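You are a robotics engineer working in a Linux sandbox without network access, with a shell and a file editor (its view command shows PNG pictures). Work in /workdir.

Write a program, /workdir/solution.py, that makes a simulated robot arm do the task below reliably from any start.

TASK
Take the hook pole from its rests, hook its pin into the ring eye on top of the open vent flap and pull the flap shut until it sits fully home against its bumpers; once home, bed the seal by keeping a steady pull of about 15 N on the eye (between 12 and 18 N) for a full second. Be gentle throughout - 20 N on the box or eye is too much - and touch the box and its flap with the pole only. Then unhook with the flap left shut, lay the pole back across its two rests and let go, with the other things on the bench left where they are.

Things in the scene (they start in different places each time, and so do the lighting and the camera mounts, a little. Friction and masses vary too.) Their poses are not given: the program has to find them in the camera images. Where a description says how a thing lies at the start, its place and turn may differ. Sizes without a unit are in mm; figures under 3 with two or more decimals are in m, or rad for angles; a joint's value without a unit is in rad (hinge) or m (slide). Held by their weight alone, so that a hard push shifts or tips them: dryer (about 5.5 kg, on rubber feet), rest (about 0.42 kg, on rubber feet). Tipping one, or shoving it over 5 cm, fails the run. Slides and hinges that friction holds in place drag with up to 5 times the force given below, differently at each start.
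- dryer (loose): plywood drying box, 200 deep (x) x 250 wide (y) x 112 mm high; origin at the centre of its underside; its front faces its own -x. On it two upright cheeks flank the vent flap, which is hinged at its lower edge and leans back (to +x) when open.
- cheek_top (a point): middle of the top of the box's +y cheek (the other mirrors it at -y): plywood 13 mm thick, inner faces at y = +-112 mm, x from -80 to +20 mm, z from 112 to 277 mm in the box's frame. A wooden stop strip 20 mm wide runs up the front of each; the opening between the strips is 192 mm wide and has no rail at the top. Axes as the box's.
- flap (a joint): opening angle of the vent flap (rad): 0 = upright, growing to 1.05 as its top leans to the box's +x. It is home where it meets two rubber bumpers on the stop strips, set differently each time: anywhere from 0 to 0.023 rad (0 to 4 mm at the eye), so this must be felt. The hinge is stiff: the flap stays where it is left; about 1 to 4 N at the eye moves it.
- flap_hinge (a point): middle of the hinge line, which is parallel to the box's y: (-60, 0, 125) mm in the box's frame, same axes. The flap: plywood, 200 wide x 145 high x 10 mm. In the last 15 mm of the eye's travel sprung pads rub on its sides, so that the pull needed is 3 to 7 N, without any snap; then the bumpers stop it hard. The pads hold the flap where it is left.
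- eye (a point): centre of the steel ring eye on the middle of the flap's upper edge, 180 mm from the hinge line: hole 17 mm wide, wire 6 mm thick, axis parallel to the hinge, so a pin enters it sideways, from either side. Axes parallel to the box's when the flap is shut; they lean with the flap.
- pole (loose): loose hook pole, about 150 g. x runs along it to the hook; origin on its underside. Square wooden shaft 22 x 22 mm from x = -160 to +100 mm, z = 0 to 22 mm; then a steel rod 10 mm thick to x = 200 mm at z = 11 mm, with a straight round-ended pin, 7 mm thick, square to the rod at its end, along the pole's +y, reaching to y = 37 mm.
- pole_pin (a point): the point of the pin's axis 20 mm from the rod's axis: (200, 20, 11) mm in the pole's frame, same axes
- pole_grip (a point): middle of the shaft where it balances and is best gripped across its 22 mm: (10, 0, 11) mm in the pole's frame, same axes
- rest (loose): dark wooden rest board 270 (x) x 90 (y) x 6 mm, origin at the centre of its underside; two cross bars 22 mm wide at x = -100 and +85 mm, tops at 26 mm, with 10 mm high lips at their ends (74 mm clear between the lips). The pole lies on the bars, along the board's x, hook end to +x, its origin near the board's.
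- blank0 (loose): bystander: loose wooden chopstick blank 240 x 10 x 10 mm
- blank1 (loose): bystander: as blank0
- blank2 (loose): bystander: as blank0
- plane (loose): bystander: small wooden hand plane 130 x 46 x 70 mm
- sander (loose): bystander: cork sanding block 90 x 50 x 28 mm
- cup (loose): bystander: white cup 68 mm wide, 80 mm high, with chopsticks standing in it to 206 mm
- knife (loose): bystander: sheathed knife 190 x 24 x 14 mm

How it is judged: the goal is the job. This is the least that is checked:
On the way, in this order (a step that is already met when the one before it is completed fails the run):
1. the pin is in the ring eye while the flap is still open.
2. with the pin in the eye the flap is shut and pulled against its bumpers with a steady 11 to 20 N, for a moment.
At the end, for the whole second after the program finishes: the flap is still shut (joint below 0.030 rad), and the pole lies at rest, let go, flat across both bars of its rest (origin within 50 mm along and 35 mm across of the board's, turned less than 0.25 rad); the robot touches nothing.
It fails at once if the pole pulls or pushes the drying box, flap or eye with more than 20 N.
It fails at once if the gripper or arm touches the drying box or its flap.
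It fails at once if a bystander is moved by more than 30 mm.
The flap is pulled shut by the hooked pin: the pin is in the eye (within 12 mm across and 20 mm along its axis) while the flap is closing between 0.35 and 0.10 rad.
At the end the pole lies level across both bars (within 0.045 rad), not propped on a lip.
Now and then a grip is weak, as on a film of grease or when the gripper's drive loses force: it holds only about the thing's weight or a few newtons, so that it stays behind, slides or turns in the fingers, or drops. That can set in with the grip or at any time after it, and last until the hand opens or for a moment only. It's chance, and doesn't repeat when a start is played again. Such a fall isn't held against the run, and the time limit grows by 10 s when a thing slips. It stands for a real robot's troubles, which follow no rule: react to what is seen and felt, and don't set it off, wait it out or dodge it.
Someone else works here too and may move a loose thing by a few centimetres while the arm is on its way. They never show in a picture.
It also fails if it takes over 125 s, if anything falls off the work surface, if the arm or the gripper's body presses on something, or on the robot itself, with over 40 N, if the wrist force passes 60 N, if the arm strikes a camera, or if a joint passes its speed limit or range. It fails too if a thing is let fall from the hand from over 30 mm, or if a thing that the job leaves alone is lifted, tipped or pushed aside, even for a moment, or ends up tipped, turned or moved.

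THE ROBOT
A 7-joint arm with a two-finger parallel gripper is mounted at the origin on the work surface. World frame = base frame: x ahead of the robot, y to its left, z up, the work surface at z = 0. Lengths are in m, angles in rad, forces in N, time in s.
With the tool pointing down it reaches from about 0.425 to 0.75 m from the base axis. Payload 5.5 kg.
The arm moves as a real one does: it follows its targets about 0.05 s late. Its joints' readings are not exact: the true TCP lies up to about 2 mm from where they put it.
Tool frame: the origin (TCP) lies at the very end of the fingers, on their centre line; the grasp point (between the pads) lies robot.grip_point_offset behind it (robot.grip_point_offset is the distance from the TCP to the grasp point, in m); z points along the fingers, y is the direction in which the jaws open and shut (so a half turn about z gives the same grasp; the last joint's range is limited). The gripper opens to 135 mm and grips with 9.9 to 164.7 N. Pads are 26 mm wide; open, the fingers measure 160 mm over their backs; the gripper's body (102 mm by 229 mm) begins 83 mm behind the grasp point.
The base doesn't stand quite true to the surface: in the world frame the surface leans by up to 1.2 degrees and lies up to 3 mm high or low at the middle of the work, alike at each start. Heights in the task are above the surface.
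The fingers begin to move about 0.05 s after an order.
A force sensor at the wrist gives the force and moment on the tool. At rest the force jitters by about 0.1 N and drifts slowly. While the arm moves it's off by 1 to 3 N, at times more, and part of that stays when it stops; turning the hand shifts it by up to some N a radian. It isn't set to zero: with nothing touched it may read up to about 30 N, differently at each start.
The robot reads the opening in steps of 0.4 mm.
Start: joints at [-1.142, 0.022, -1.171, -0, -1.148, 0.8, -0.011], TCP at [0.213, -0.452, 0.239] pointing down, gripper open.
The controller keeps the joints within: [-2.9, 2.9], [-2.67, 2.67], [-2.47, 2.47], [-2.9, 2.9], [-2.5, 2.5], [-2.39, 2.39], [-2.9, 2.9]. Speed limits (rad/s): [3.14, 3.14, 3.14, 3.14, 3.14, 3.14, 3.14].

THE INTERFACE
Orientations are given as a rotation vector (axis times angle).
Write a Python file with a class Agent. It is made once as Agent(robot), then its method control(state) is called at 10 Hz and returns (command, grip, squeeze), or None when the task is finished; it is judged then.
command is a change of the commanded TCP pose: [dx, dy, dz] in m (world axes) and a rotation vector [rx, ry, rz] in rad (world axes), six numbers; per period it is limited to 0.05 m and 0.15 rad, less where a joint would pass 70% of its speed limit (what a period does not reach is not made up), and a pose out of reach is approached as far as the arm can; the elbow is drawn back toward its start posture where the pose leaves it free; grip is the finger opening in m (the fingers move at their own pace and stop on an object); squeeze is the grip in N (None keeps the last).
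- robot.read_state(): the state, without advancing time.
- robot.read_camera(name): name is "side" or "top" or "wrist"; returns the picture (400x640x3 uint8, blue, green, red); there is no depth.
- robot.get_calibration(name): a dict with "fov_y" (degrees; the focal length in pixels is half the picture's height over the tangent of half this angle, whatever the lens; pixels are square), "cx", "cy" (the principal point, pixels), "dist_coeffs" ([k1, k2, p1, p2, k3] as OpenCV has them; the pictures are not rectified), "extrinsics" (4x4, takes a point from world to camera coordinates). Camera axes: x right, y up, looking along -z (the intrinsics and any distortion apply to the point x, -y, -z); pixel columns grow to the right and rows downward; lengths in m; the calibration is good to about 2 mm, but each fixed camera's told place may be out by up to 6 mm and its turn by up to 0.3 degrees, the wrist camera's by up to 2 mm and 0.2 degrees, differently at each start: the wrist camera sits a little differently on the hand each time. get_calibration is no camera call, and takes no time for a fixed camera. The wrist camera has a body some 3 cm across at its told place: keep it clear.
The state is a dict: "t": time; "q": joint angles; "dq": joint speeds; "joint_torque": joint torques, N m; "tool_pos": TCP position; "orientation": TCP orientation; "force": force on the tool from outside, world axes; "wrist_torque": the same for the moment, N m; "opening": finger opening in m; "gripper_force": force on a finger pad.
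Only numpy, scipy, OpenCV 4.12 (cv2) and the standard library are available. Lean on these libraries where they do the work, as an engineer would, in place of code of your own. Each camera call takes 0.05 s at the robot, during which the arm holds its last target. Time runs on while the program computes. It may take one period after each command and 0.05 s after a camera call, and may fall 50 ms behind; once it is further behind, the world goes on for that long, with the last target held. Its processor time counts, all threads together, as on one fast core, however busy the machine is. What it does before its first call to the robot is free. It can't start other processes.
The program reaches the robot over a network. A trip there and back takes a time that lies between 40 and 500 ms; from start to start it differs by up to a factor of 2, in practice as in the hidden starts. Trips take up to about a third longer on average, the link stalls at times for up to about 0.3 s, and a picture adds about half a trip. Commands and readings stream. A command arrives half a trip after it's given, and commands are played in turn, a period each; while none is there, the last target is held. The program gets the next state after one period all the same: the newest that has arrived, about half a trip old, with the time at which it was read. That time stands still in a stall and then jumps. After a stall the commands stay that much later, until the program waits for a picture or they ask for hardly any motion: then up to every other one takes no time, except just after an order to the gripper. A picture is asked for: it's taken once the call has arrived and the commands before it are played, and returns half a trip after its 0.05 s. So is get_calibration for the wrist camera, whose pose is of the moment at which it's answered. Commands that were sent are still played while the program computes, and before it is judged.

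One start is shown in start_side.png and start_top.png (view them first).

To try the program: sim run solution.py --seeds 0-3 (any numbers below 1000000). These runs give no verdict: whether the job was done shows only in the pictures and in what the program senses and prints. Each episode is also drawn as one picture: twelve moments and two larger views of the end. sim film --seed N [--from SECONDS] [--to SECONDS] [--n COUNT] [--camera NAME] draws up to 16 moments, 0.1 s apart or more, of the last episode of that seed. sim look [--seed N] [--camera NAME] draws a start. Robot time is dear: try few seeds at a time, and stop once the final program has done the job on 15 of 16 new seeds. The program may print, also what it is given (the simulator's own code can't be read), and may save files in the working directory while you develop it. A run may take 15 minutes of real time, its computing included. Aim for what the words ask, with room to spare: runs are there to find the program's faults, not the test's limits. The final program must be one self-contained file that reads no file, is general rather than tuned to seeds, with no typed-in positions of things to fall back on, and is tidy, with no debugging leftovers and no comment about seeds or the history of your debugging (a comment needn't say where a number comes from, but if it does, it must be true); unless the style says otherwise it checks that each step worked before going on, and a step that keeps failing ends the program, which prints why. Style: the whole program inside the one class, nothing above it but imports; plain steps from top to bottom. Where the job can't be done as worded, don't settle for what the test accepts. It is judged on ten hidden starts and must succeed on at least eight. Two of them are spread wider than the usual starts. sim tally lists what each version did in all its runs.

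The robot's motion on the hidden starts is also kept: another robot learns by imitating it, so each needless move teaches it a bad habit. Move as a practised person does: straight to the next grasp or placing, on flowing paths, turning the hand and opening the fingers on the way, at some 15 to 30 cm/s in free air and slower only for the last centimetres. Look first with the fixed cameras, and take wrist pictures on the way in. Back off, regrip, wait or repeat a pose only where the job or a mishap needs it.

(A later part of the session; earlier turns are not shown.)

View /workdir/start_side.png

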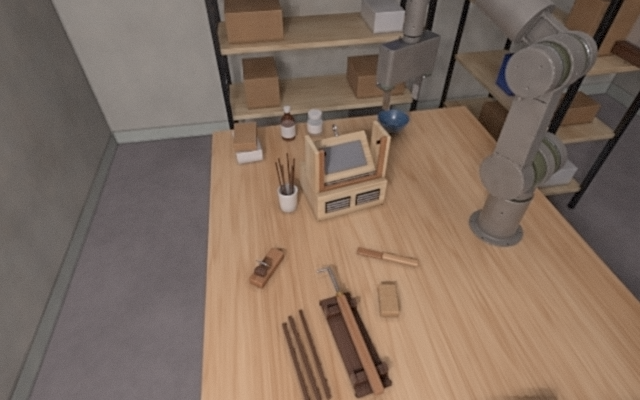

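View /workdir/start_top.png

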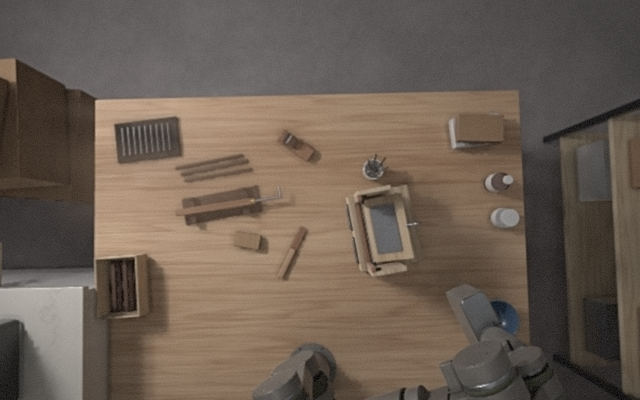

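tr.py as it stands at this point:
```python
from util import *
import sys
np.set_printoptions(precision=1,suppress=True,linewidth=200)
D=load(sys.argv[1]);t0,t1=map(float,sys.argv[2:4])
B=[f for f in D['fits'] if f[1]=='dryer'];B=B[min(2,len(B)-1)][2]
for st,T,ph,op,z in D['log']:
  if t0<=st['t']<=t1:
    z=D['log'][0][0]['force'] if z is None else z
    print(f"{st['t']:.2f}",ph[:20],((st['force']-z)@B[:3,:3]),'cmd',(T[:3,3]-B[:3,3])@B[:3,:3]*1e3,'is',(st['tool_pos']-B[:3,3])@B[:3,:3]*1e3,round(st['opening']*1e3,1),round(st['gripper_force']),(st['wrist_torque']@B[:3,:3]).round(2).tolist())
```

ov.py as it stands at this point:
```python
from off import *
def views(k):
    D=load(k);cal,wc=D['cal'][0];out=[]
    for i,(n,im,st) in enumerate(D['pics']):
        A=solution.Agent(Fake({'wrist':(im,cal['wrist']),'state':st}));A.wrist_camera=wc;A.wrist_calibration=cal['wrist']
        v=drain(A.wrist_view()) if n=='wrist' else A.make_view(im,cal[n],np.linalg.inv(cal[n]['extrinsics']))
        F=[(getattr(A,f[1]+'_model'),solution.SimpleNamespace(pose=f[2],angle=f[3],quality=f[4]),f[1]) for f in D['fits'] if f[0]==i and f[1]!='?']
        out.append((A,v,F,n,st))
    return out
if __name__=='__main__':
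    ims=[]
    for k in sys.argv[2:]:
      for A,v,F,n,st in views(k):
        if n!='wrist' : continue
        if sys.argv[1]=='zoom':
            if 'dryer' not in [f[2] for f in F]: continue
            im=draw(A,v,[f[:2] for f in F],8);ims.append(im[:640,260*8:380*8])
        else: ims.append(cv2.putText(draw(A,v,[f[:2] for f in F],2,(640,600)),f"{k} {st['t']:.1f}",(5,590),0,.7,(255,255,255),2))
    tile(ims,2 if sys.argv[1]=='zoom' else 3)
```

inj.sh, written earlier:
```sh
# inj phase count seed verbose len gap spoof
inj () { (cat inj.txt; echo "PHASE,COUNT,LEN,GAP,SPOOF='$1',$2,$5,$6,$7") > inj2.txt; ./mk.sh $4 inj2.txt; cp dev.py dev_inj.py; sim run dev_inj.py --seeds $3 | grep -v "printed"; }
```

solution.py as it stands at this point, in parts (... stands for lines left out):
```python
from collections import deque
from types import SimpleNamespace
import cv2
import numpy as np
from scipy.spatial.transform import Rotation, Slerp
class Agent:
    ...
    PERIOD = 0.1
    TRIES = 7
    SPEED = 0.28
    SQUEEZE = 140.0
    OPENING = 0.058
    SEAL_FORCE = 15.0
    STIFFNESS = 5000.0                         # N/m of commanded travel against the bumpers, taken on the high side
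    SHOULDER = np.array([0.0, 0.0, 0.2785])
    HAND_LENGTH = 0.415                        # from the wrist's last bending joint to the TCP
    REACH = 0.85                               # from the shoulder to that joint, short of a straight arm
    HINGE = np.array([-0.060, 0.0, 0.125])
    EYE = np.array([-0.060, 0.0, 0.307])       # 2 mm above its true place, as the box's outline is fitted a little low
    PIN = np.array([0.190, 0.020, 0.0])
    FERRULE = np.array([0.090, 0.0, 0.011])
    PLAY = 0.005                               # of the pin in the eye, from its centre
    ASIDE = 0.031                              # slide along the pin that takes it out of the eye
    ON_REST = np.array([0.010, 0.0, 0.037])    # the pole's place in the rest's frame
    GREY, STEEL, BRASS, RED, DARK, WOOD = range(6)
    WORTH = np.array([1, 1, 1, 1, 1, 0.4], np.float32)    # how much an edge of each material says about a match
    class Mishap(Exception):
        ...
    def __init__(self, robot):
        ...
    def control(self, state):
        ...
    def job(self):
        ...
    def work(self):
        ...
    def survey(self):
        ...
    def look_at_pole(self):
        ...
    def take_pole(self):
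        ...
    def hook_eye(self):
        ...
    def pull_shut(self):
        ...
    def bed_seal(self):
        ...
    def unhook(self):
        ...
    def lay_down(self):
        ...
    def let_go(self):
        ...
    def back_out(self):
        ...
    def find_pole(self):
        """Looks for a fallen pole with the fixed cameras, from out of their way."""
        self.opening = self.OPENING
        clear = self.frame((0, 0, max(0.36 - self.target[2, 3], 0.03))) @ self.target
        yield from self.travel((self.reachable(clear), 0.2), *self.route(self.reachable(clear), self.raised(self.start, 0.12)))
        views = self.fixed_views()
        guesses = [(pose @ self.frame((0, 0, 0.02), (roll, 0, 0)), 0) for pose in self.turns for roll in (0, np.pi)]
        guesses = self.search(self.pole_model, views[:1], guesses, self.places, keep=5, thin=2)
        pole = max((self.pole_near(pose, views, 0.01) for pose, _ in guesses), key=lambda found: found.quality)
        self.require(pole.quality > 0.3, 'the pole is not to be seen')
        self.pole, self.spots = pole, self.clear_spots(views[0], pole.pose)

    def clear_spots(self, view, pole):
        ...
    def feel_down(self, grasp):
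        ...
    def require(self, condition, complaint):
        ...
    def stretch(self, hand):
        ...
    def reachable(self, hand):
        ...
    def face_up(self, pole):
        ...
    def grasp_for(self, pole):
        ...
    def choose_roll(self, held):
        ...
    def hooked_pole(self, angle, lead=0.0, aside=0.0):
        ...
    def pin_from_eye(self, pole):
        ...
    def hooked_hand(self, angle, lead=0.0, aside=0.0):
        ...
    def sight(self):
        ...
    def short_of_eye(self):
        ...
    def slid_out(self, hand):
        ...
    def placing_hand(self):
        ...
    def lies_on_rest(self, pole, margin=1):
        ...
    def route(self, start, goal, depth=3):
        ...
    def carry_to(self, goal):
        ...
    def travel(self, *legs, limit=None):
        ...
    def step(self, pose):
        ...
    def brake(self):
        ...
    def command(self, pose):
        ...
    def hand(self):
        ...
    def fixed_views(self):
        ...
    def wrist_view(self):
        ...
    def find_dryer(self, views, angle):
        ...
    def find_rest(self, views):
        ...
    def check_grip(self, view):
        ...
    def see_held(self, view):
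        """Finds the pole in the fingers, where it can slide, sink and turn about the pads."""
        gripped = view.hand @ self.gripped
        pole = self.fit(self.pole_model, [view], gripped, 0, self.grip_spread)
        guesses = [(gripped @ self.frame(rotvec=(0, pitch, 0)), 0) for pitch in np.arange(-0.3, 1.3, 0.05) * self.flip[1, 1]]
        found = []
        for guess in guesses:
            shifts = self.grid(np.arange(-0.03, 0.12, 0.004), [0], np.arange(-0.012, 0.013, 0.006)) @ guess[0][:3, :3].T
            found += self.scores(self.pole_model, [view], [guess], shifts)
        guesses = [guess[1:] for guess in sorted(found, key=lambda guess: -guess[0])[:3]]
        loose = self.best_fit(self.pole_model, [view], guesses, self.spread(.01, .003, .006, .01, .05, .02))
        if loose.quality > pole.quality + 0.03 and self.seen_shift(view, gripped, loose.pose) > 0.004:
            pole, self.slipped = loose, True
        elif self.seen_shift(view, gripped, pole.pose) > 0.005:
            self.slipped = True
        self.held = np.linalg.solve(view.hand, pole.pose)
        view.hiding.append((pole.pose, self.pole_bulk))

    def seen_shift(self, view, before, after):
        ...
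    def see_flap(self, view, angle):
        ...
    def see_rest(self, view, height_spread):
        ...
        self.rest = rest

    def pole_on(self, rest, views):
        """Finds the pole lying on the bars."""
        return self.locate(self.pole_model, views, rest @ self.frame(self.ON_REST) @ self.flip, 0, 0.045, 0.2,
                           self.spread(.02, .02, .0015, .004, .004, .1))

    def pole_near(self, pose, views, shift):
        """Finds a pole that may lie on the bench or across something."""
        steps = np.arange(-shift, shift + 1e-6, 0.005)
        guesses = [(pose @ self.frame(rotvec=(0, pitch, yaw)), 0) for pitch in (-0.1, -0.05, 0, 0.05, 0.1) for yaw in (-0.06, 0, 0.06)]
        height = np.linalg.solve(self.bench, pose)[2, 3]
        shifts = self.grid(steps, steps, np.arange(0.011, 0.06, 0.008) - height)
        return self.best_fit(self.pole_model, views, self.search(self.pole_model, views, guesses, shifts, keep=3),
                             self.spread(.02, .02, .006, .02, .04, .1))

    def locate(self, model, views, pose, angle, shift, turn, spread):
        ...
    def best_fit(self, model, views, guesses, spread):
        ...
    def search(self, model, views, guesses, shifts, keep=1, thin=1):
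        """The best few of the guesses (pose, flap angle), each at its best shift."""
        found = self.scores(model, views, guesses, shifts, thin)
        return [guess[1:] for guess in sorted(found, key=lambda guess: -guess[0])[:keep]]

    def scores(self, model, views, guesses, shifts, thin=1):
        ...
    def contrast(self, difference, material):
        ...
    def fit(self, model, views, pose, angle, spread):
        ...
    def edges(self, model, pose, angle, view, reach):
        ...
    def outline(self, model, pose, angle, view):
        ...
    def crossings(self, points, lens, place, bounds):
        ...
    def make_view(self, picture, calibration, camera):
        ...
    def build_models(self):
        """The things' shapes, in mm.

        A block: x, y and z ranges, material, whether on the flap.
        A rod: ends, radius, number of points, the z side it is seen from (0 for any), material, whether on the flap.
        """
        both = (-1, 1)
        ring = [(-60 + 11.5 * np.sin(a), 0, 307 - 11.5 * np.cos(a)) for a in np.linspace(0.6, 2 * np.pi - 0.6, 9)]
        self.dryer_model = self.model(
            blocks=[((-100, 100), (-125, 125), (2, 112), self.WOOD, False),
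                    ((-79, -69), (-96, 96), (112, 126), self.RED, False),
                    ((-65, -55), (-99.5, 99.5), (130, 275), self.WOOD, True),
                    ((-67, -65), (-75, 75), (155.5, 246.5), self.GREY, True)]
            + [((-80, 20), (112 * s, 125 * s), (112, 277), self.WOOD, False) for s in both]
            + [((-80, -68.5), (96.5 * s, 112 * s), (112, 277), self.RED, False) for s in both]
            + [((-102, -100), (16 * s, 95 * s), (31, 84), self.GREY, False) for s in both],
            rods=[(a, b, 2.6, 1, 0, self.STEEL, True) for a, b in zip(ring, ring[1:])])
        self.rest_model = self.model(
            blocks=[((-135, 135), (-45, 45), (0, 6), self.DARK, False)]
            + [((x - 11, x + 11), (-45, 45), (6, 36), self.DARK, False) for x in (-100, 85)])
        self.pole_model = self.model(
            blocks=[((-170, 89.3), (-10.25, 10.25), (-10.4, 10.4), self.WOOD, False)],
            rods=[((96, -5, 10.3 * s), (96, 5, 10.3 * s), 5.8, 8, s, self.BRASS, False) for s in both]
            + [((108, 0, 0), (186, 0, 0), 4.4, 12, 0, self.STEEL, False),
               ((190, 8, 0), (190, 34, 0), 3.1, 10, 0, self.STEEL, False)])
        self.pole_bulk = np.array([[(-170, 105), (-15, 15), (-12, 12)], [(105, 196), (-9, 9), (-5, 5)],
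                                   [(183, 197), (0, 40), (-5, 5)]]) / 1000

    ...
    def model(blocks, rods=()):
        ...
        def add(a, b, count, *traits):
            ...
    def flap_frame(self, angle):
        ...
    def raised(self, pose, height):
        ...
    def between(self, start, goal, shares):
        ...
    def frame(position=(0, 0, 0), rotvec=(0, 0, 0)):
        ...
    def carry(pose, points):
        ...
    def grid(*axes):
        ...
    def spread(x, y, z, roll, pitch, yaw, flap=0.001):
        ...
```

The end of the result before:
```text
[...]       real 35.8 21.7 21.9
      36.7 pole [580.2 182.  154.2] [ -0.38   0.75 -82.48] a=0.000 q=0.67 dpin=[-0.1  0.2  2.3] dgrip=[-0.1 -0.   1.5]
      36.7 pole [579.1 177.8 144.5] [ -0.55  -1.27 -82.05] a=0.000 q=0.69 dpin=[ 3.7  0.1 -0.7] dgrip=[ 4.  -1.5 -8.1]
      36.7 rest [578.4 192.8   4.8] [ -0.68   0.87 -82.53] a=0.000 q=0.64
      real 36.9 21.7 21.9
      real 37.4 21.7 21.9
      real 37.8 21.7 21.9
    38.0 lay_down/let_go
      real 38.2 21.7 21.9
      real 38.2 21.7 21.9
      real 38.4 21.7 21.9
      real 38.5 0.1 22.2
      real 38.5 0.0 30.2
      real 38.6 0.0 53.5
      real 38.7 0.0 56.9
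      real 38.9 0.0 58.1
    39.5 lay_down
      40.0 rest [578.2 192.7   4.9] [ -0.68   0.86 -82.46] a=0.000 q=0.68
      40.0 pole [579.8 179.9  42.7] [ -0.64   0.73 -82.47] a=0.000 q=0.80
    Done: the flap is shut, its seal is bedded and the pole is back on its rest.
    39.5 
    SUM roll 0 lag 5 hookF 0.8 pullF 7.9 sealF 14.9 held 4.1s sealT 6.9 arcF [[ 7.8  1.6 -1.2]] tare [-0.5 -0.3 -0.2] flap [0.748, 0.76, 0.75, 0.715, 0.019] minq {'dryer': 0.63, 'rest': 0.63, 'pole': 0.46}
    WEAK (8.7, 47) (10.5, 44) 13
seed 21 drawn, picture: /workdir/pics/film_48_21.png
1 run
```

```bash
cd /workdir && . ./inj.sh; inj pull_shut 14 21 1 300 0.02196 1 | sed -n '/INJECT/,$p'
```

```text
    INJECT 17.2
      real 17.7 4.0 21.9
      real 18.1 2.2 21.9
      real 18.7 5.2 22.2
    18.7 bed_seal
      real 19.1 6.6 22.2
      real 19.7 6.9 22.2
      real 20.1 6.9 22.2
      real 20.7 8.0 22.2
      real 21.1 6.8 22.2
      real 21.6 7.3 22.2
      real 22.1 7.9 22.2
      real 22.6 8.0 22.2
      real 23.2 7.4 22.2
      real 23.6 7.7 22.2
      real 24.1 8.0 22.2
      real 24.7 7.6 22.2
    At 24.9 s: the pull does not build up.
    24.9 back_out
      real 25.7 7.4 22.2
      real 26.2 7.4 22.2
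      26.2 pole [391.2  89.  315.1] [ -1.14   1.19 -81.04] a=0.000 q=0.20 dpin=[0.1 0.4 0.7] dgrip=[ 0.2 -1.   0.5]
      26.2 pole [398.6  35.2 305.8] [ -0.97   1.98 -80.96] a=0.000 q=0.65 dpin=[ 54.5   0.2 -10. ] dgrip=[54.7 -1.5 -7.6]
      26.2 dryer [ 447.4 -163.6    0.8] [ -0.84   0.89 -81.33] a=0.270 q=0.70 eye=[ 450.8 -156.3  301.3]
      real 26.8 7.4 22.2
      real 27.3 1.4 21.9
      real 27.8 4.5 22.2
      real 28.3 4.1 22.2
      real 28.8 5.1 22.2
      real 29.3 4.3 22.2
      real 29.8 1.4 21.9
      real 30.3 1.6 21.9
      real 30.8 1.4 21.9
      real 31.3 0.0 21.9
    31.4 lay_down
      real 31.8 0.0 21.9
      real 32.3 0.0 21.9
      real 32.8 0.0 21.9
      real 33.3 0.0 21.9
      real 34.3 0.0 21.9
      real 34.8 0.0 21.9
      34.8 pole [576.3 240.2 158.6] [ -0.64   0.77 -82.75] a=0.000 q=0.14 dpin=[ 1.1 -1.2  0.7] dgrip=[ 1.1 -0.5  0.7]
      34.8 pole [573.3 250.9 169. ] [ -0.61  -7.   -82.81] a=0.000 q=0.24 dpin=[-11.7  -3.3  36.5] dgrip=[-10.   -2.2  10.8]
      34.8 rest [577.7 192.5   4. ] [ -0.65   0.9  -82.38] a=0.000 q=0.64
      real 35.3 0.0 21.9
      real 35.8 0.0 21.9
      real 36.3 0.0 21.9
    36.3 lay_down/let_go
      real 36.4 0.0 21.9
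      real 36.5 0.0 21.9
      real 36.6 0.0 21.9
      real 36.7 0.0 21.9
      real 36.8 0.0 35.8
      real 36.9 0.0 51.6
      real 37.0 0.0 57.3
      real 37.1 0.0 57.7
    37.7 lay_down
      38.4 rest [578.4 192.    4.1] [ -0.66   0.9  -82.47] a=0.000 q=0.71
      38.4 pole [621.6 165.8  39.9] [ -0.69   0.87 -85.46] a=0.000 q=0.16
    At 38.4 s: the pole does not lie well on its rest.
    37.8 look_at_pole
      39.9 rest [578.8 192.8   4.5] [ -0.66   0.89 -82.51] a=0.000 q=0.73
      39.9 pole [618.4 170.1  40.6] [ -0.66   0.9  -82.07] a=0.000 q=0.19
    At 39.9 s: the pole is not where it was seen.
    39.3 find_pole
      44.4 pole [ 488.9 -175.1   63.7] [-179.2    -2.08    9.62] a=0.000 q=0.32
      44.4 pole [393.6 -97.6  74.9] [ 179.02    3.6  -169.76] a=0.000 q=0.30
      44.4 pole [393.4 -97.2  75.4] [  -0.96    3.12 -170.04] a=0.000 q=0.30
      44.4 pole [474.4 -83.7  19.4] [0.92 3.65 8.89] a=0.000 q=0.24
      44.4 pole [ 489.3 -194.4   49.8] [ 0.68 -7.1  -1.03] a=0.000 q=0.30
    44.4 look_at_pole
      52.9 pole [ 508.3 -177.4   17.7] [-179.7    -7.94   14.93] a=0.000 q=0.23
    At 52.9 s: the pole is not where it was seen.
    52.9 find_pole
      58.8 pole [ 488.6 -174.9   64.7] [-179.21   -3.05    9.84] a=0.000 q=0.33
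      58.8 pole [393.7 -98.1  74.7] [ 179.      3.54 -169.54] a=0.000 q=0.30
      58.8 pole [393.5 -98.   74.9] [  -0.96    3.19 -169.65] a=0.000 q=0.29
      58.8 pole [473.2 -86.2  73.9] [0.63 4.85 6.61] a=0.000 q=0.24
      58.8 pole [479.8 -84.9  64.9] [-179.72   -9.65    6.85] a=0.000 q=0.24
    58.8 look_at_pole
      67.3 pole [ 495.8 -160.6   46.9] [-179.36   -2.68   11.28] a=0.000 q=0.19
    At 67.3 s: the pole is not where it was seen.
    67.3 find_pole
      73.2 pole [ 489.  -175.    63.8] [-179.2    -2.1     9.62] a=0.000 q=0.33
      73.2 pole [393.8 -97.7  75. ] [ 179.02    3.32 -169.81] a=0.000 q=0.30
      73.2 pole [393.7 -97.4  75.3] [  -0.96    3.09 -170.01] a=0.000 q=0.30
      73.2 pole [473.8 -83.8  23.8] [0.98 2.53 8.46] a=0.000 q=0.23
      73.2 pole [480.9 -85.4  62.5] [-179.68  -10.02    6.42] a=0.000 q=0.24
    73.2 look_at_pole
      81.6 pole [ 508.9 -176.4   17.5] [-179.49   -7.3    13.8 ] a=0.000 q=0.21
    At 81.6 s: the pole is not where it was seen.
    81.6 find_pole
      87.4 pole [ 488.7 -175.1   63.7] [-179.21   -2.06    9.61] a=0.000 q=0.33
      87.4 pole [385.9 -98.1  22.4] [ 178.94    3.2  -170.46] a=0.000 q=0.27
      87.4 pole [385.8 -98.4  21. ] [  -1.      4.61 -170.29] a=0.000 q=0.25
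      87.4 pole [473.6 -86.5  73.2] [0.6  5.13 6.42] a=0.000 q=0.24
      87.4 pole [480.6 -87.   61.7] [-179.64   -9.      5.67] a=0.000 q=0.24
    87.4 look_at_pole
      96.0 pole [ 505.6 -172.5   24.6] [-179.45   -6.49   13.45] a=0.000 q=0.22
    At 96.0 s: the pole is not where it was seen.
    Giving up: that was one mishap too many.
    96.0 
    SUM roll 0 lag 4 hookF 1.5 pullF 7.3 sealF 7.1 held 0.0s sealT 6.3 arcF [[6.2 0.6 0.2]] tare [-0.4 -1.2  1.4] flap [0.748, 0.766, 0.754, 0.717, 0.27] minq {'dryer': 0.62, 'rest': 0.64, 'pole': 0.14}
seed 21 drawn, picture: /workdir/pics/film_49_21.png
1 run
```

```bash
cd /workdir && python3 tr.py 36 24.5 32.5 | awk 'NR%2==0'; sim film --seed 21 --from 24 --to 33 --n 16
```

View /workdir/pics/film_49_21.png

```text
24.66 bed_seal [6.2 0.8 0.3] cmd [-259.8  -19.7  299.6] is [-253.7  -21.5  300.3] 22.2 140 [0.33, -0.38, 0.7]
24.85 bed_seal [6.1 0.8 0.1] cmd [-260.3  -19.7  299.6] is [-254.1  -21.5  300.4] 22.2 140 [0.34, -0.37, 0.71]
25.03 back_out [6.  0.8 0.1] cmd [-260.3  -19.7  299.6] is [-254.6  -21.6  300.5] 22.2 140 [0.35, -0.37, 0.74]
25.84 back_out [6.  0.5 0.2] cmd [-260.3  -19.7  299.6] is [-255.2  -21.7  300.6] 22.2 140 [0.33, -0.35, 0.68]
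26.03 back_out [6.1 0.6 0.1] cmd [-260.3  -19.7  299.6] is [-255.2  -21.7  300.6] 22.2 140 [0.33, -0.35, 0.68]
26.21 back_out [5.9 0.5 0.3] cmd [-254.8  -21.7  300.7] is [-255.2  -21.7  300.6] 22.2 140 [0.32, -0.35, 0.68]
26.48 back_out [6.1 0.4 0.1] cmd [-250.8  -21.7  301.5] is [-255.2  -21.7  300.6] 22.2 140 [0.32, -0.35, 0.68]
26.71 back_out [6.  0.4 0.2] cmd [-244.9  -21.6  302.8] is [-255.2  -21.7  300.6] 22.2 140 [0.32, -0.34, 0.68]
26.89 back_out [ 0.3 -0.6 -0.3] cmd [-239.   -21.5  304. ] is [-254.2  -21.8  300.5] 21.9 140 [0.07, 0.94, 0.31]
27.07 back_out [-0.3 -1.3  0.5] cmd [-233.2  -21.4  305.3] is [-251.1  -21.8  302.6] 21.9 140 [0.04, 0.98, 0.27]
27.28 back_out [-1.  -0.4 -0. ] cmd [-227.3  -21.3  306.6] is [-246.   -19.4  304.2] 21.9 140 [0.02, 1.11, 0.28]
27.49 back_out [-5.9 -1.4  0.1] cmd [-221.4  -21.3  307.8] is [-240.5  -18.5  304.8] 21.9 140 [-0.11, 2.08, 0.14]
27.70 back_out [-5.6 -1.6  0.6] cmd [-215.6  -21.2  309.1] is [-234.5  -17.9  306. ] 21.9 140 [-0.17, 2.02, 0.05]
27.91 back_out [-5.6 -2.   0.4] cmd [-209.7  -21.1  310.3] is [-228.6  -17.2  307.4] 22.2 140 [-0.21, 2.0, 0.0]
28.11 back_out [-5.5 -1.5  0.5] cmd [-203.9  -21.   311.6] is [-222.9  -16.7  308.7] 22.2 140 [-0.18, 2.01, 0.01]
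28.31 back_out [-5.8 -1.   0.7] cmd [-198.   -20.9  312.9] is [-217.3  -16.9  309.9] 22.2 140 [-0.13, 1.99, 0.11]
28.51 back_out [-5.6 -1.5  0.2] cmd [-192.2  -20.8  314.1] is [-211.4  -16.9  311.1] 22.2 140 [-0.15, 2.0, 0.11]
28.70 back_out [-5.2 -1.3  0.8] cmd [-188.5  -20.8  314.9] is [-205.7  -16.9  312.4] 22.2 140 [-0.14, 2.01, 0.1]
28.89 back_out [-5.3 -1.1  0.8] cmd [-188.6  -20.8  315.1] is [-200.1  -16.8  313.6] 22.2 140 [-0.13, 1.97, 0.12]
29.07 back_out [-5.  -1.   0.9] cmd [-191.6  -20.8  315.9] is [-195.5  -16.7  314.7] 22.2 140 [-0.13, 1.89, 0.12]
29.27 back_out [-5.  -1.2  1. ] cmd [-193.   -20.8  316.3] is [-193.6  -17.2  314.9] 22.2 140 [-0.09, 1.86, 0.2]
29.48 back_out [-5.1 -0.9  1. ] cmd [-193.   -24.   316.3] is [-193.6  -17.3  314.9] 22.2 140 [-0.06, 1.86, 0.21]
29.70 back_out [-0.1 -0.5 -0.5] cmd [-192.9  -33.3  316.3] is [-195.5  -17.3  315.3] 21.9 140 [-0.01, 0.8, 0.27]
29.91 back_out [-0.3 -0.7  0.2] cmd [-192.9  -43.3  316.2] is [-197.2  -19.1  316.1] 21.9 140 [0.05, 0.79, 0.3]
30.09 back_out [-0.2 -0.8 -0.2] cmd [-192.8  -50.6  316.2] is [-198.4  -25.5  316.1] 21.9 140 [0.08, 0.81, 0.31]
30.30 back_out [-0.  -0.5 -0. ] cmd [-192.8  -51.8  316.2] is [-197.7  -39.1  316.1] 21.9 140 [0.02, 0.8, 0.25]
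30.51 back_out [ 0.  -0.4  0.5] cmd [-198.8  -51.7  323.7] is [-197.7  -47.7  316. ] 21.9 140 [0.06, 0.74, 0.3]
30.70 back_out [ 0.1 -0.6  0.1] cmd [-216.4  -51.6  345.4] is [-197.8  -50.1  315.8] 21.9 140 [0.04, 0.73, 0.3]
30.89 back_out [ 1.9 -1.9 -1.7] cmd [-235.3  -51.5  368.7] is [-199.8  -49.4  316.5] 21.9 140 [-0.15, 0.73, 0.16]
31.08 back_out [-0.  -0.6 -0.1] cmd [-251.3  -51.4  388.4] is [-213.9  -51.2  332.2] 21.9 140 [0.05, 0.8, 0.28]
31.28 back_out [ 0.1 -0.9  0.8] cmd [-255.7  -51.3  393.9] is [-232.3  -51.5  355.7] 21.9 140 [0.04, 0.66, 0.28]
31.51 lay_down [-0.3 -0.7  1.5] cmd [-258.1  -46.6  392.2] is [-252.1  -51.3  380.7] 21.9 140 [0.03, 0.66, 0.28]
31.71 lay_down [-0.6 -0.8  1.9] cmd [-270.   -23.   383.2] is [-260.1  -50.5  391.9] 21.9 140 [0.03, 0.68, 0.27]
31.88 lay_down [ 0.4 -1.2  1.6] cmd [-291.3   19.7  366.9] is [-261.1  -49.1  393. ] 21.9 140 [-0.01, 0.64, 0.25]
32.08 lay_down [ 0.3 -2.2  1. ] cmd [-315.1   67.1  348.9] is [-267.3  -36.7  388.8] 21.9 140 [-0.11, 0.56, 0.2]
32.31 lay_down [-0.1 -2.   1. ] cmd [-338.7  114.2  330.6] is [-287.7    1.9  374.1] 21.9 140 [-0.01, 0.7, 0.26]
32.49 lay_down [ 0.1 -0.9  1. ] cmd [-358.6  154.3  306.2] is [-310.2   44.5  357.5] 21.9 140 [0.06, 0.79, 0.3]
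picture: /workdir/pics/part_2_21.png
```

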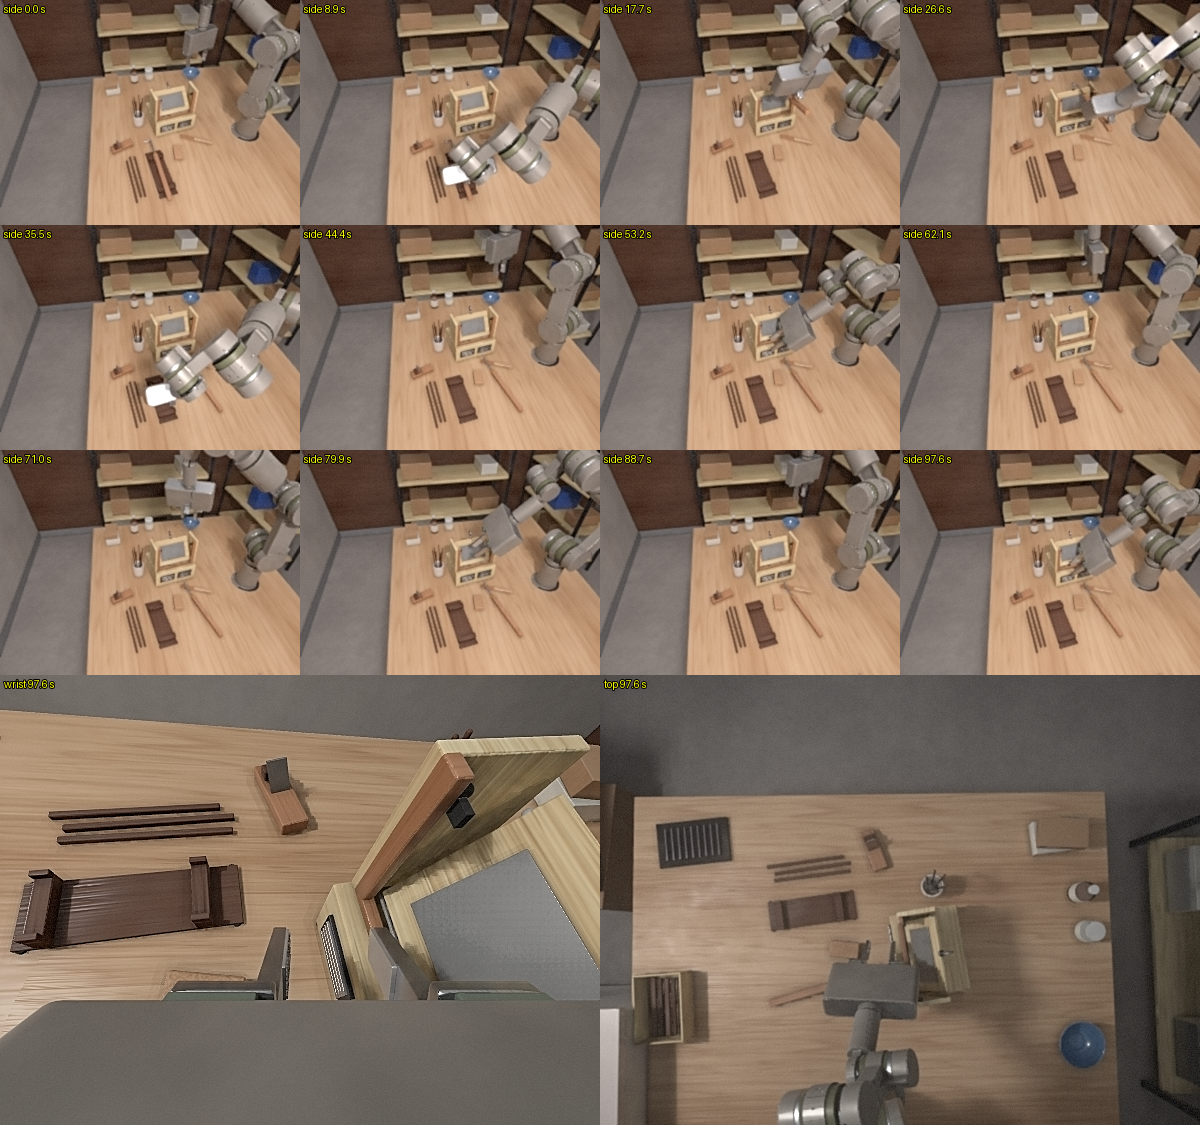

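```bash
cd /workdir && cat > t9.py <<'E'
from ov import *
import time
ims=[]
for k in map(int,sys.argv[1:]):
  V=views(k);D=load(k)
  tops=[i for i,v in enumerate(V) if v[3]=='top']
  if len(tops)<2: continue
  top=tops[1]
  A=V[0][0];vs=[V[top][1],V[top+1][1]]
  f=[f for f in D['fits'] if f[1]=='dryer' and f[0]<top][-1];A.dryer=solution.SimpleNamespace(pose=f[2],angle=f[3])
  t=time.time();f=A.fallen_pole(vs);print(k,show(f),round(time.time()-t,2))
  ims+=[draw(A,v,[(A.pole_model,f)],2,(600,500)) for v in vs]
tile(ims,4)
E
python3 - <<'E'
s=open('/workdir/solution.py').read()
def rep(a,b):
    global s
    assert s.count(a)==1,a
    s=s.replace(a,b)
rep('''        guesses = [(pose @ self.frame((0, 0, 0.02), (roll, 0, 0)), 0) for pose in self.turns for roll in (0, np.pi)]
        guesses = self.search(self.pole_model, views[:1], guesses, self.places, keep=5, thin=2)
        pole = max((self.pole_near(pose, views, 0.01) for pose, _ in guesses), key=lambda found: found.quality)
''','''        pole = self.fallen_pole(views)
''')
rep('''    def pole_near(self,''','''    def fallen_pole(self, views):
        """Finds the pole anywhere on the bench, either way up. The box's own edges are left out of it."""
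        for view in views:
            view.hiding.append((self.dryer.pose, self.dryer_bulk))
        places = self.grid(np.arange(0.16, 0.8, 0.008), np.arange(-0.4, 0.6, 0.008), [0]) @ self.bench[:3, :3].T
        x, y, _ = self.carry(np.linalg.inv(self.dryer.pose), places).T
        guesses = [(self.bench @ self.frame((0, 0, 0.015), (0, 0, yaw)), 0) for yaw in np.radians(np.arange(0, 360, 5))]
        guesses = self.search(self.pole_model, views[:1], guesses, places[np.hypot(x, y) > 0.2], keep=5, thin=2)
        return max((self.pole_near(pose @ self.frame(rotvec=(roll, 0, 0)), views, 0.01)
                    for pose, _ in guesses for roll in (0, np.pi)), key=lambda found: found.quality)

    def pole_near(self,''')
rep('''        self.pole_bulk =''','''        self.dryer_bulk = np.array([[(-105, 105), (-130, 130), (0, 115)], [(-85, 25), (-130, 130), (115, 280)]]) / 1000
        self.pole_bulk =''')
open('/workdir/solution.py','w').write(s)
E
python3 t9.py 12 13 14 15 32 33 34 36
```

View /workdir/z.png

```text
12 [481.14 221.73  26.5 ] [ -0.23   3.02 -71.45] a=0.000 q=0.49 0.76
13 [610.46  98.16   9.99] [  -1.41   -4.24 -124.13] a=0.000 q=0.45 0.73
32 [554.15 310.66  55.17] [ -0.28   3.65 -75.91] a=0.000 q=0.55 0.74
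33 [501.19 222.44  26.11] [ -0.89   2.08 -82.52] a=0.000 q=0.52 0.76
34 [417.23 238.62  16.12] [-179.57   -3.53  -48.34] a=0.000 q=0.48 0.79
36 [365.35  23.82  11.03] [ -0.27   7.04 -81.88] a=0.000 q=0.44 0.73
```

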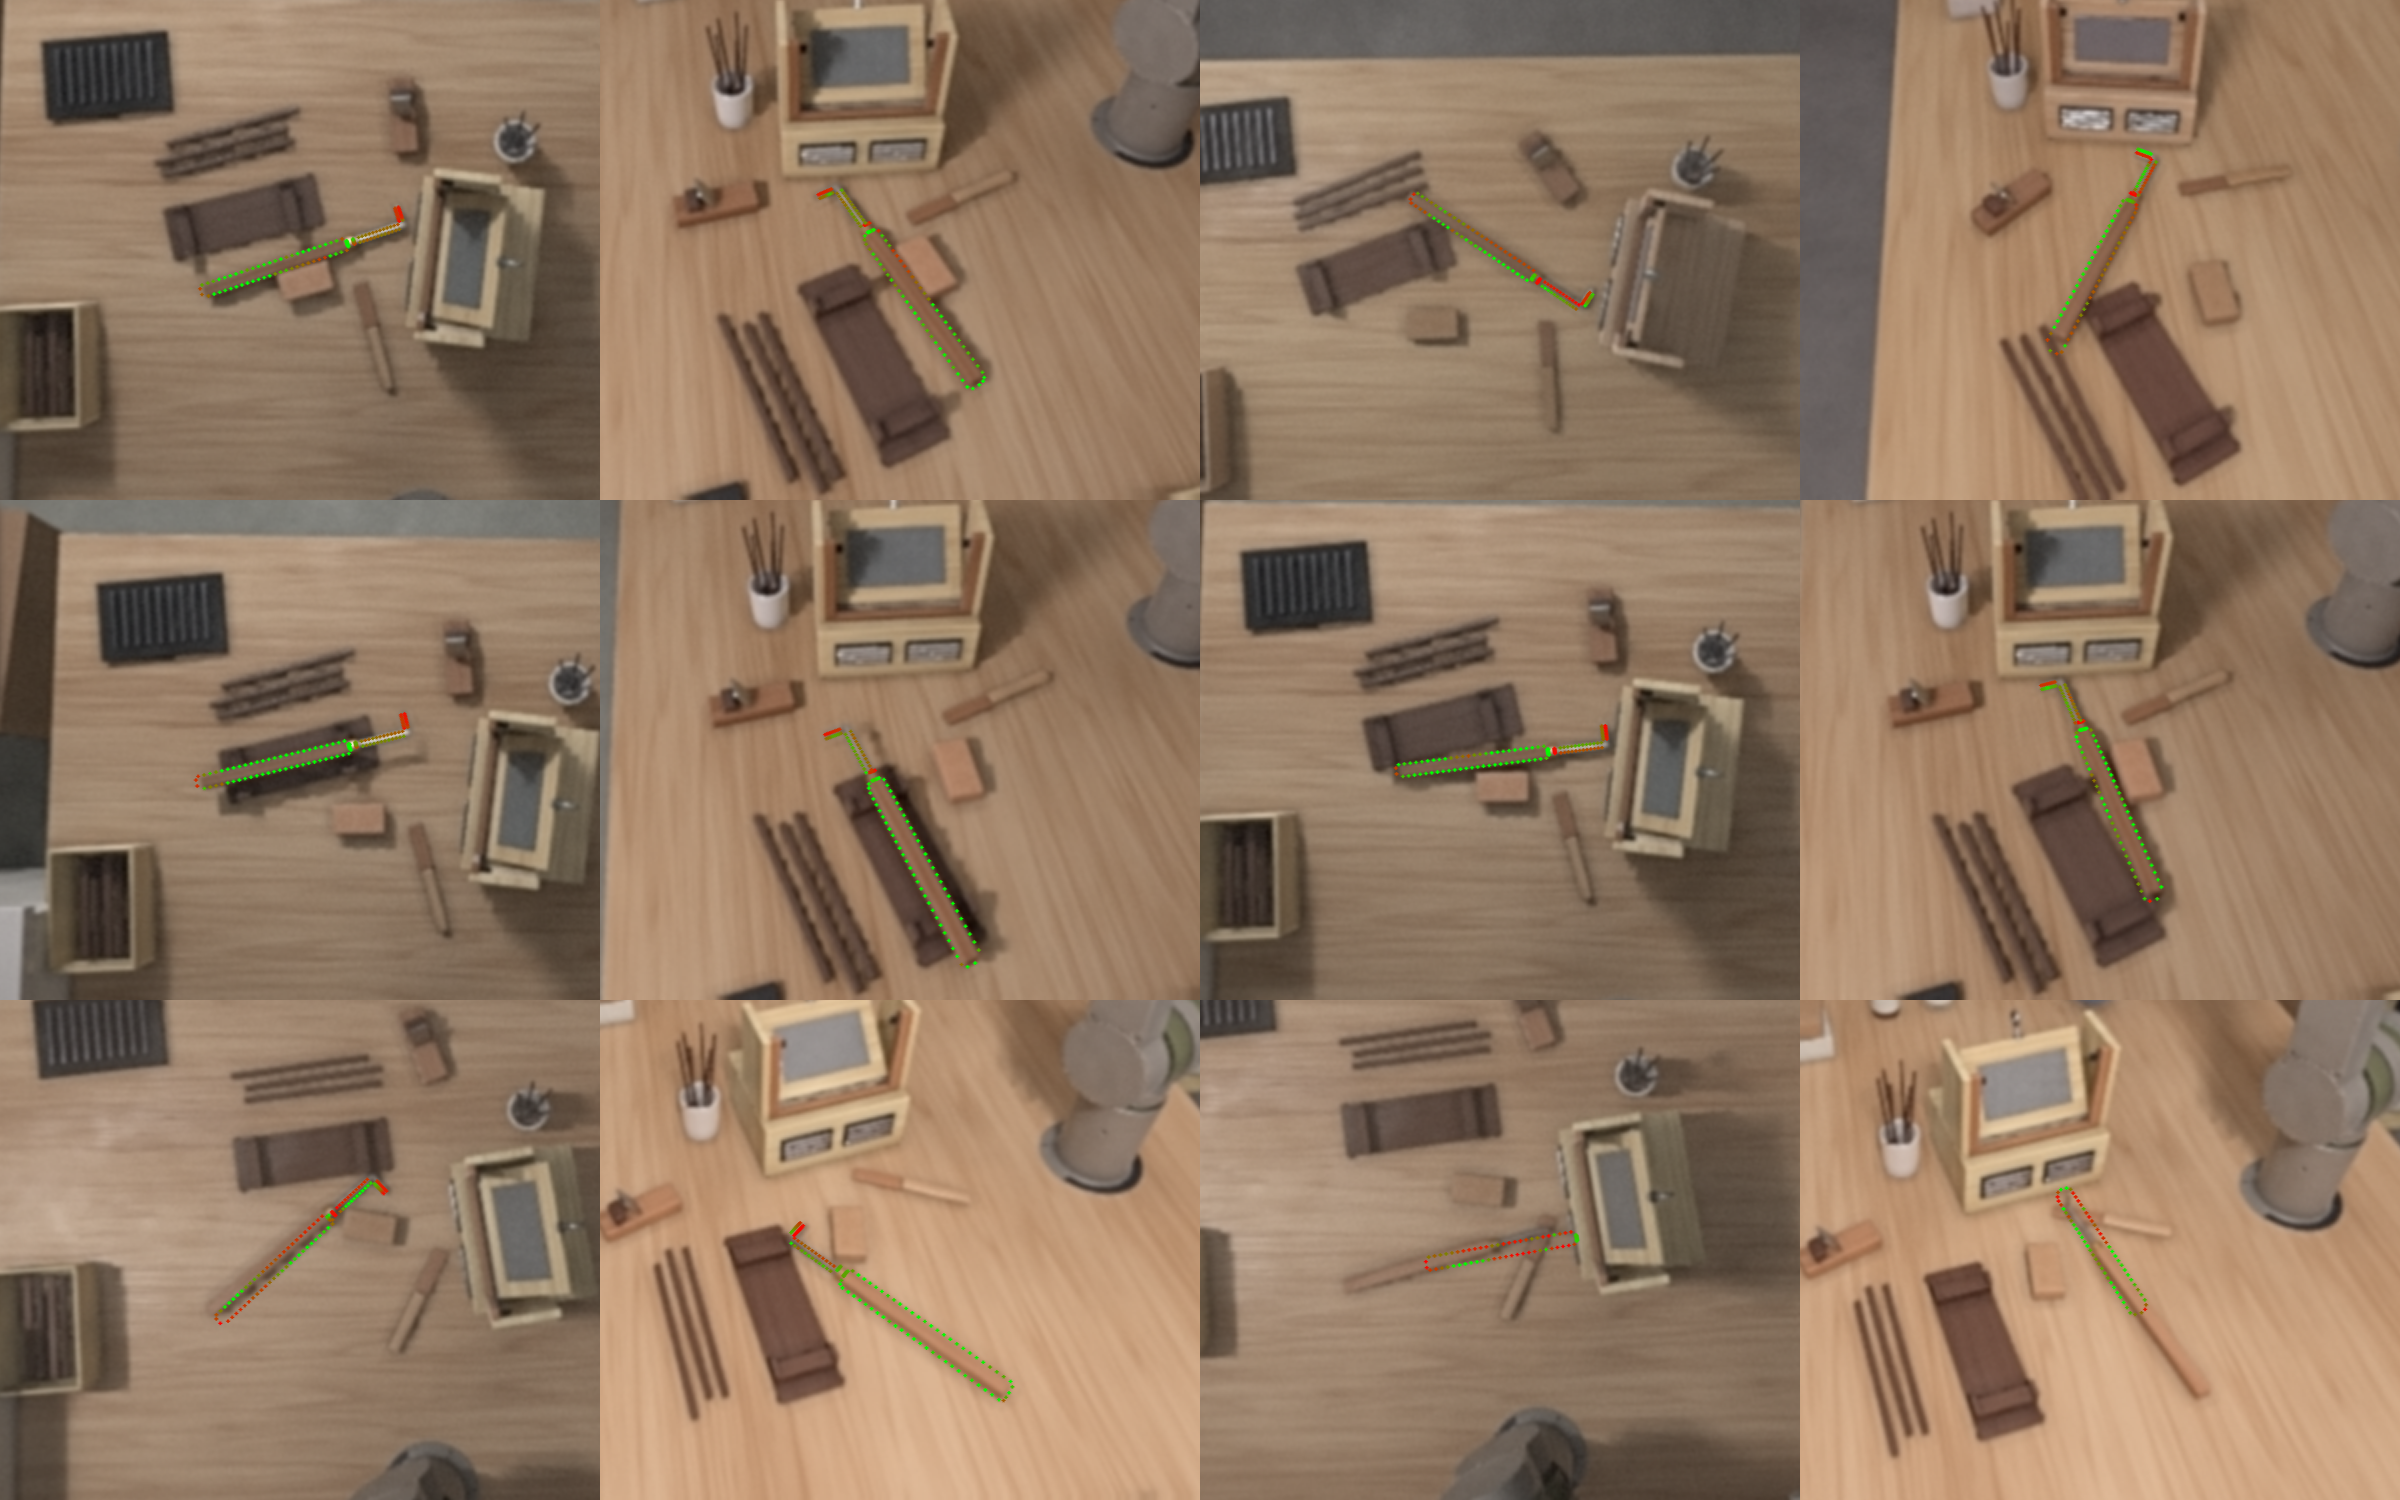

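```bash
cd /workdir && python3 - <<'E'
s=open('/workdir/solution.py').read()
a=s.index('    def fallen_pole(');b=s.index('    def pole_near(')
s=s[:a]+'''    def fallen_pole(self, views):
        """Finds the pole anywhere on the bench beside the box, either way up."""
        places = self.grid(np.arange(0.16, 0.8, 0.008), np.arange(-0.4, 0.6, 0.008), [0]) @ self.bench[:3, :3].T
        found = []
        for yaw in np.radians(np.arange(0, 360, 5)):
            pose = self.bench @ self.frame((0, 0, 0.015), (0, 0, yaw))
            parts = places + np.linspace(-0.17, 0.19, 4)[:, None, None] * pose[:3, 0]
            free = (np.abs(self.carry(np.linalg.inv(self.dryer.pose), parts)[..., :2]) > (0.1, 0.125)).any(2).all(0)
            found += self.scores(self.pole_model, views[:1], [(pose, 0)], places[free], thin=2)
        return max((self.pole_near(pose @ self.frame(rotvec=(roll, 0, 0)), views, 0.01)
                    for pose, _ in self.best(found, 5) for roll in (0, np.pi)), key=lambda pole: pole.quality)

'''+s[b:]
def rep(a,b):
    global s
    assert s.count(a)==1,a
    s=s.replace(a,b)
a=s.index("        self.dryer_bulk =");b=s.index("        self.pole_bulk =");s=s[:a]+s[b:]
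rep('''        found = self.scores(model, views, guesses, shifts, thin)
        return [guess[1:] for guess in sorted(found, key=lambda guess: -guess[0])[:keep]]
''','''        return self.best(self.scores(model, views, guesses, shifts, thin), keep)

    @staticmethod
    def best(scored, keep):
        return [guess[1:] for guess in sorted(scored, key=lambda guess: -guess[0])[:keep]]
''')
rep('''        guesses = [guess[1:] for guess in sorted(found, key=lambda guess: -guess[0])[:3]]
        loose = self.best_fit(self.pole_model, [view], guesses, self.spread(.01, .003, .006, .01, .05, .02))''',
'''        loose = self.best_fit(self.pole_model, [view], self.best(found, 3), self.spread(.01, .003, .006, .01, .05, .02))''')
open('/workdir/solution.py','w').write(s)
E
python3 t9.py 12 13 14 15 32 33 34 36
```

View /workdir/z.png

```text
12 [481.14 221.73  26.5 ] [ -0.23   3.02 -71.45] a=0.000 q=0.49 1.13
13 [610.46  98.16   9.99] [  -1.41   -4.24 -124.13] a=0.000 q=0.45 0.81
32 [554.15 310.66  55.17] [ -0.28   3.65 -75.91] a=0.000 q=0.55 0.81
33 [501.19 222.44  26.11] [ -0.89   2.08 -82.52] a=0.000 q=0.52 0.8
34 [417.23 238.62  16.12] [-179.57   -3.53  -48.34] a=0.000 q=0.48 0.82
36 [508.67 -98.73  61.8 ] [  0.05  -1.   -36.63] a=0.000 q=0.30 0.86
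```

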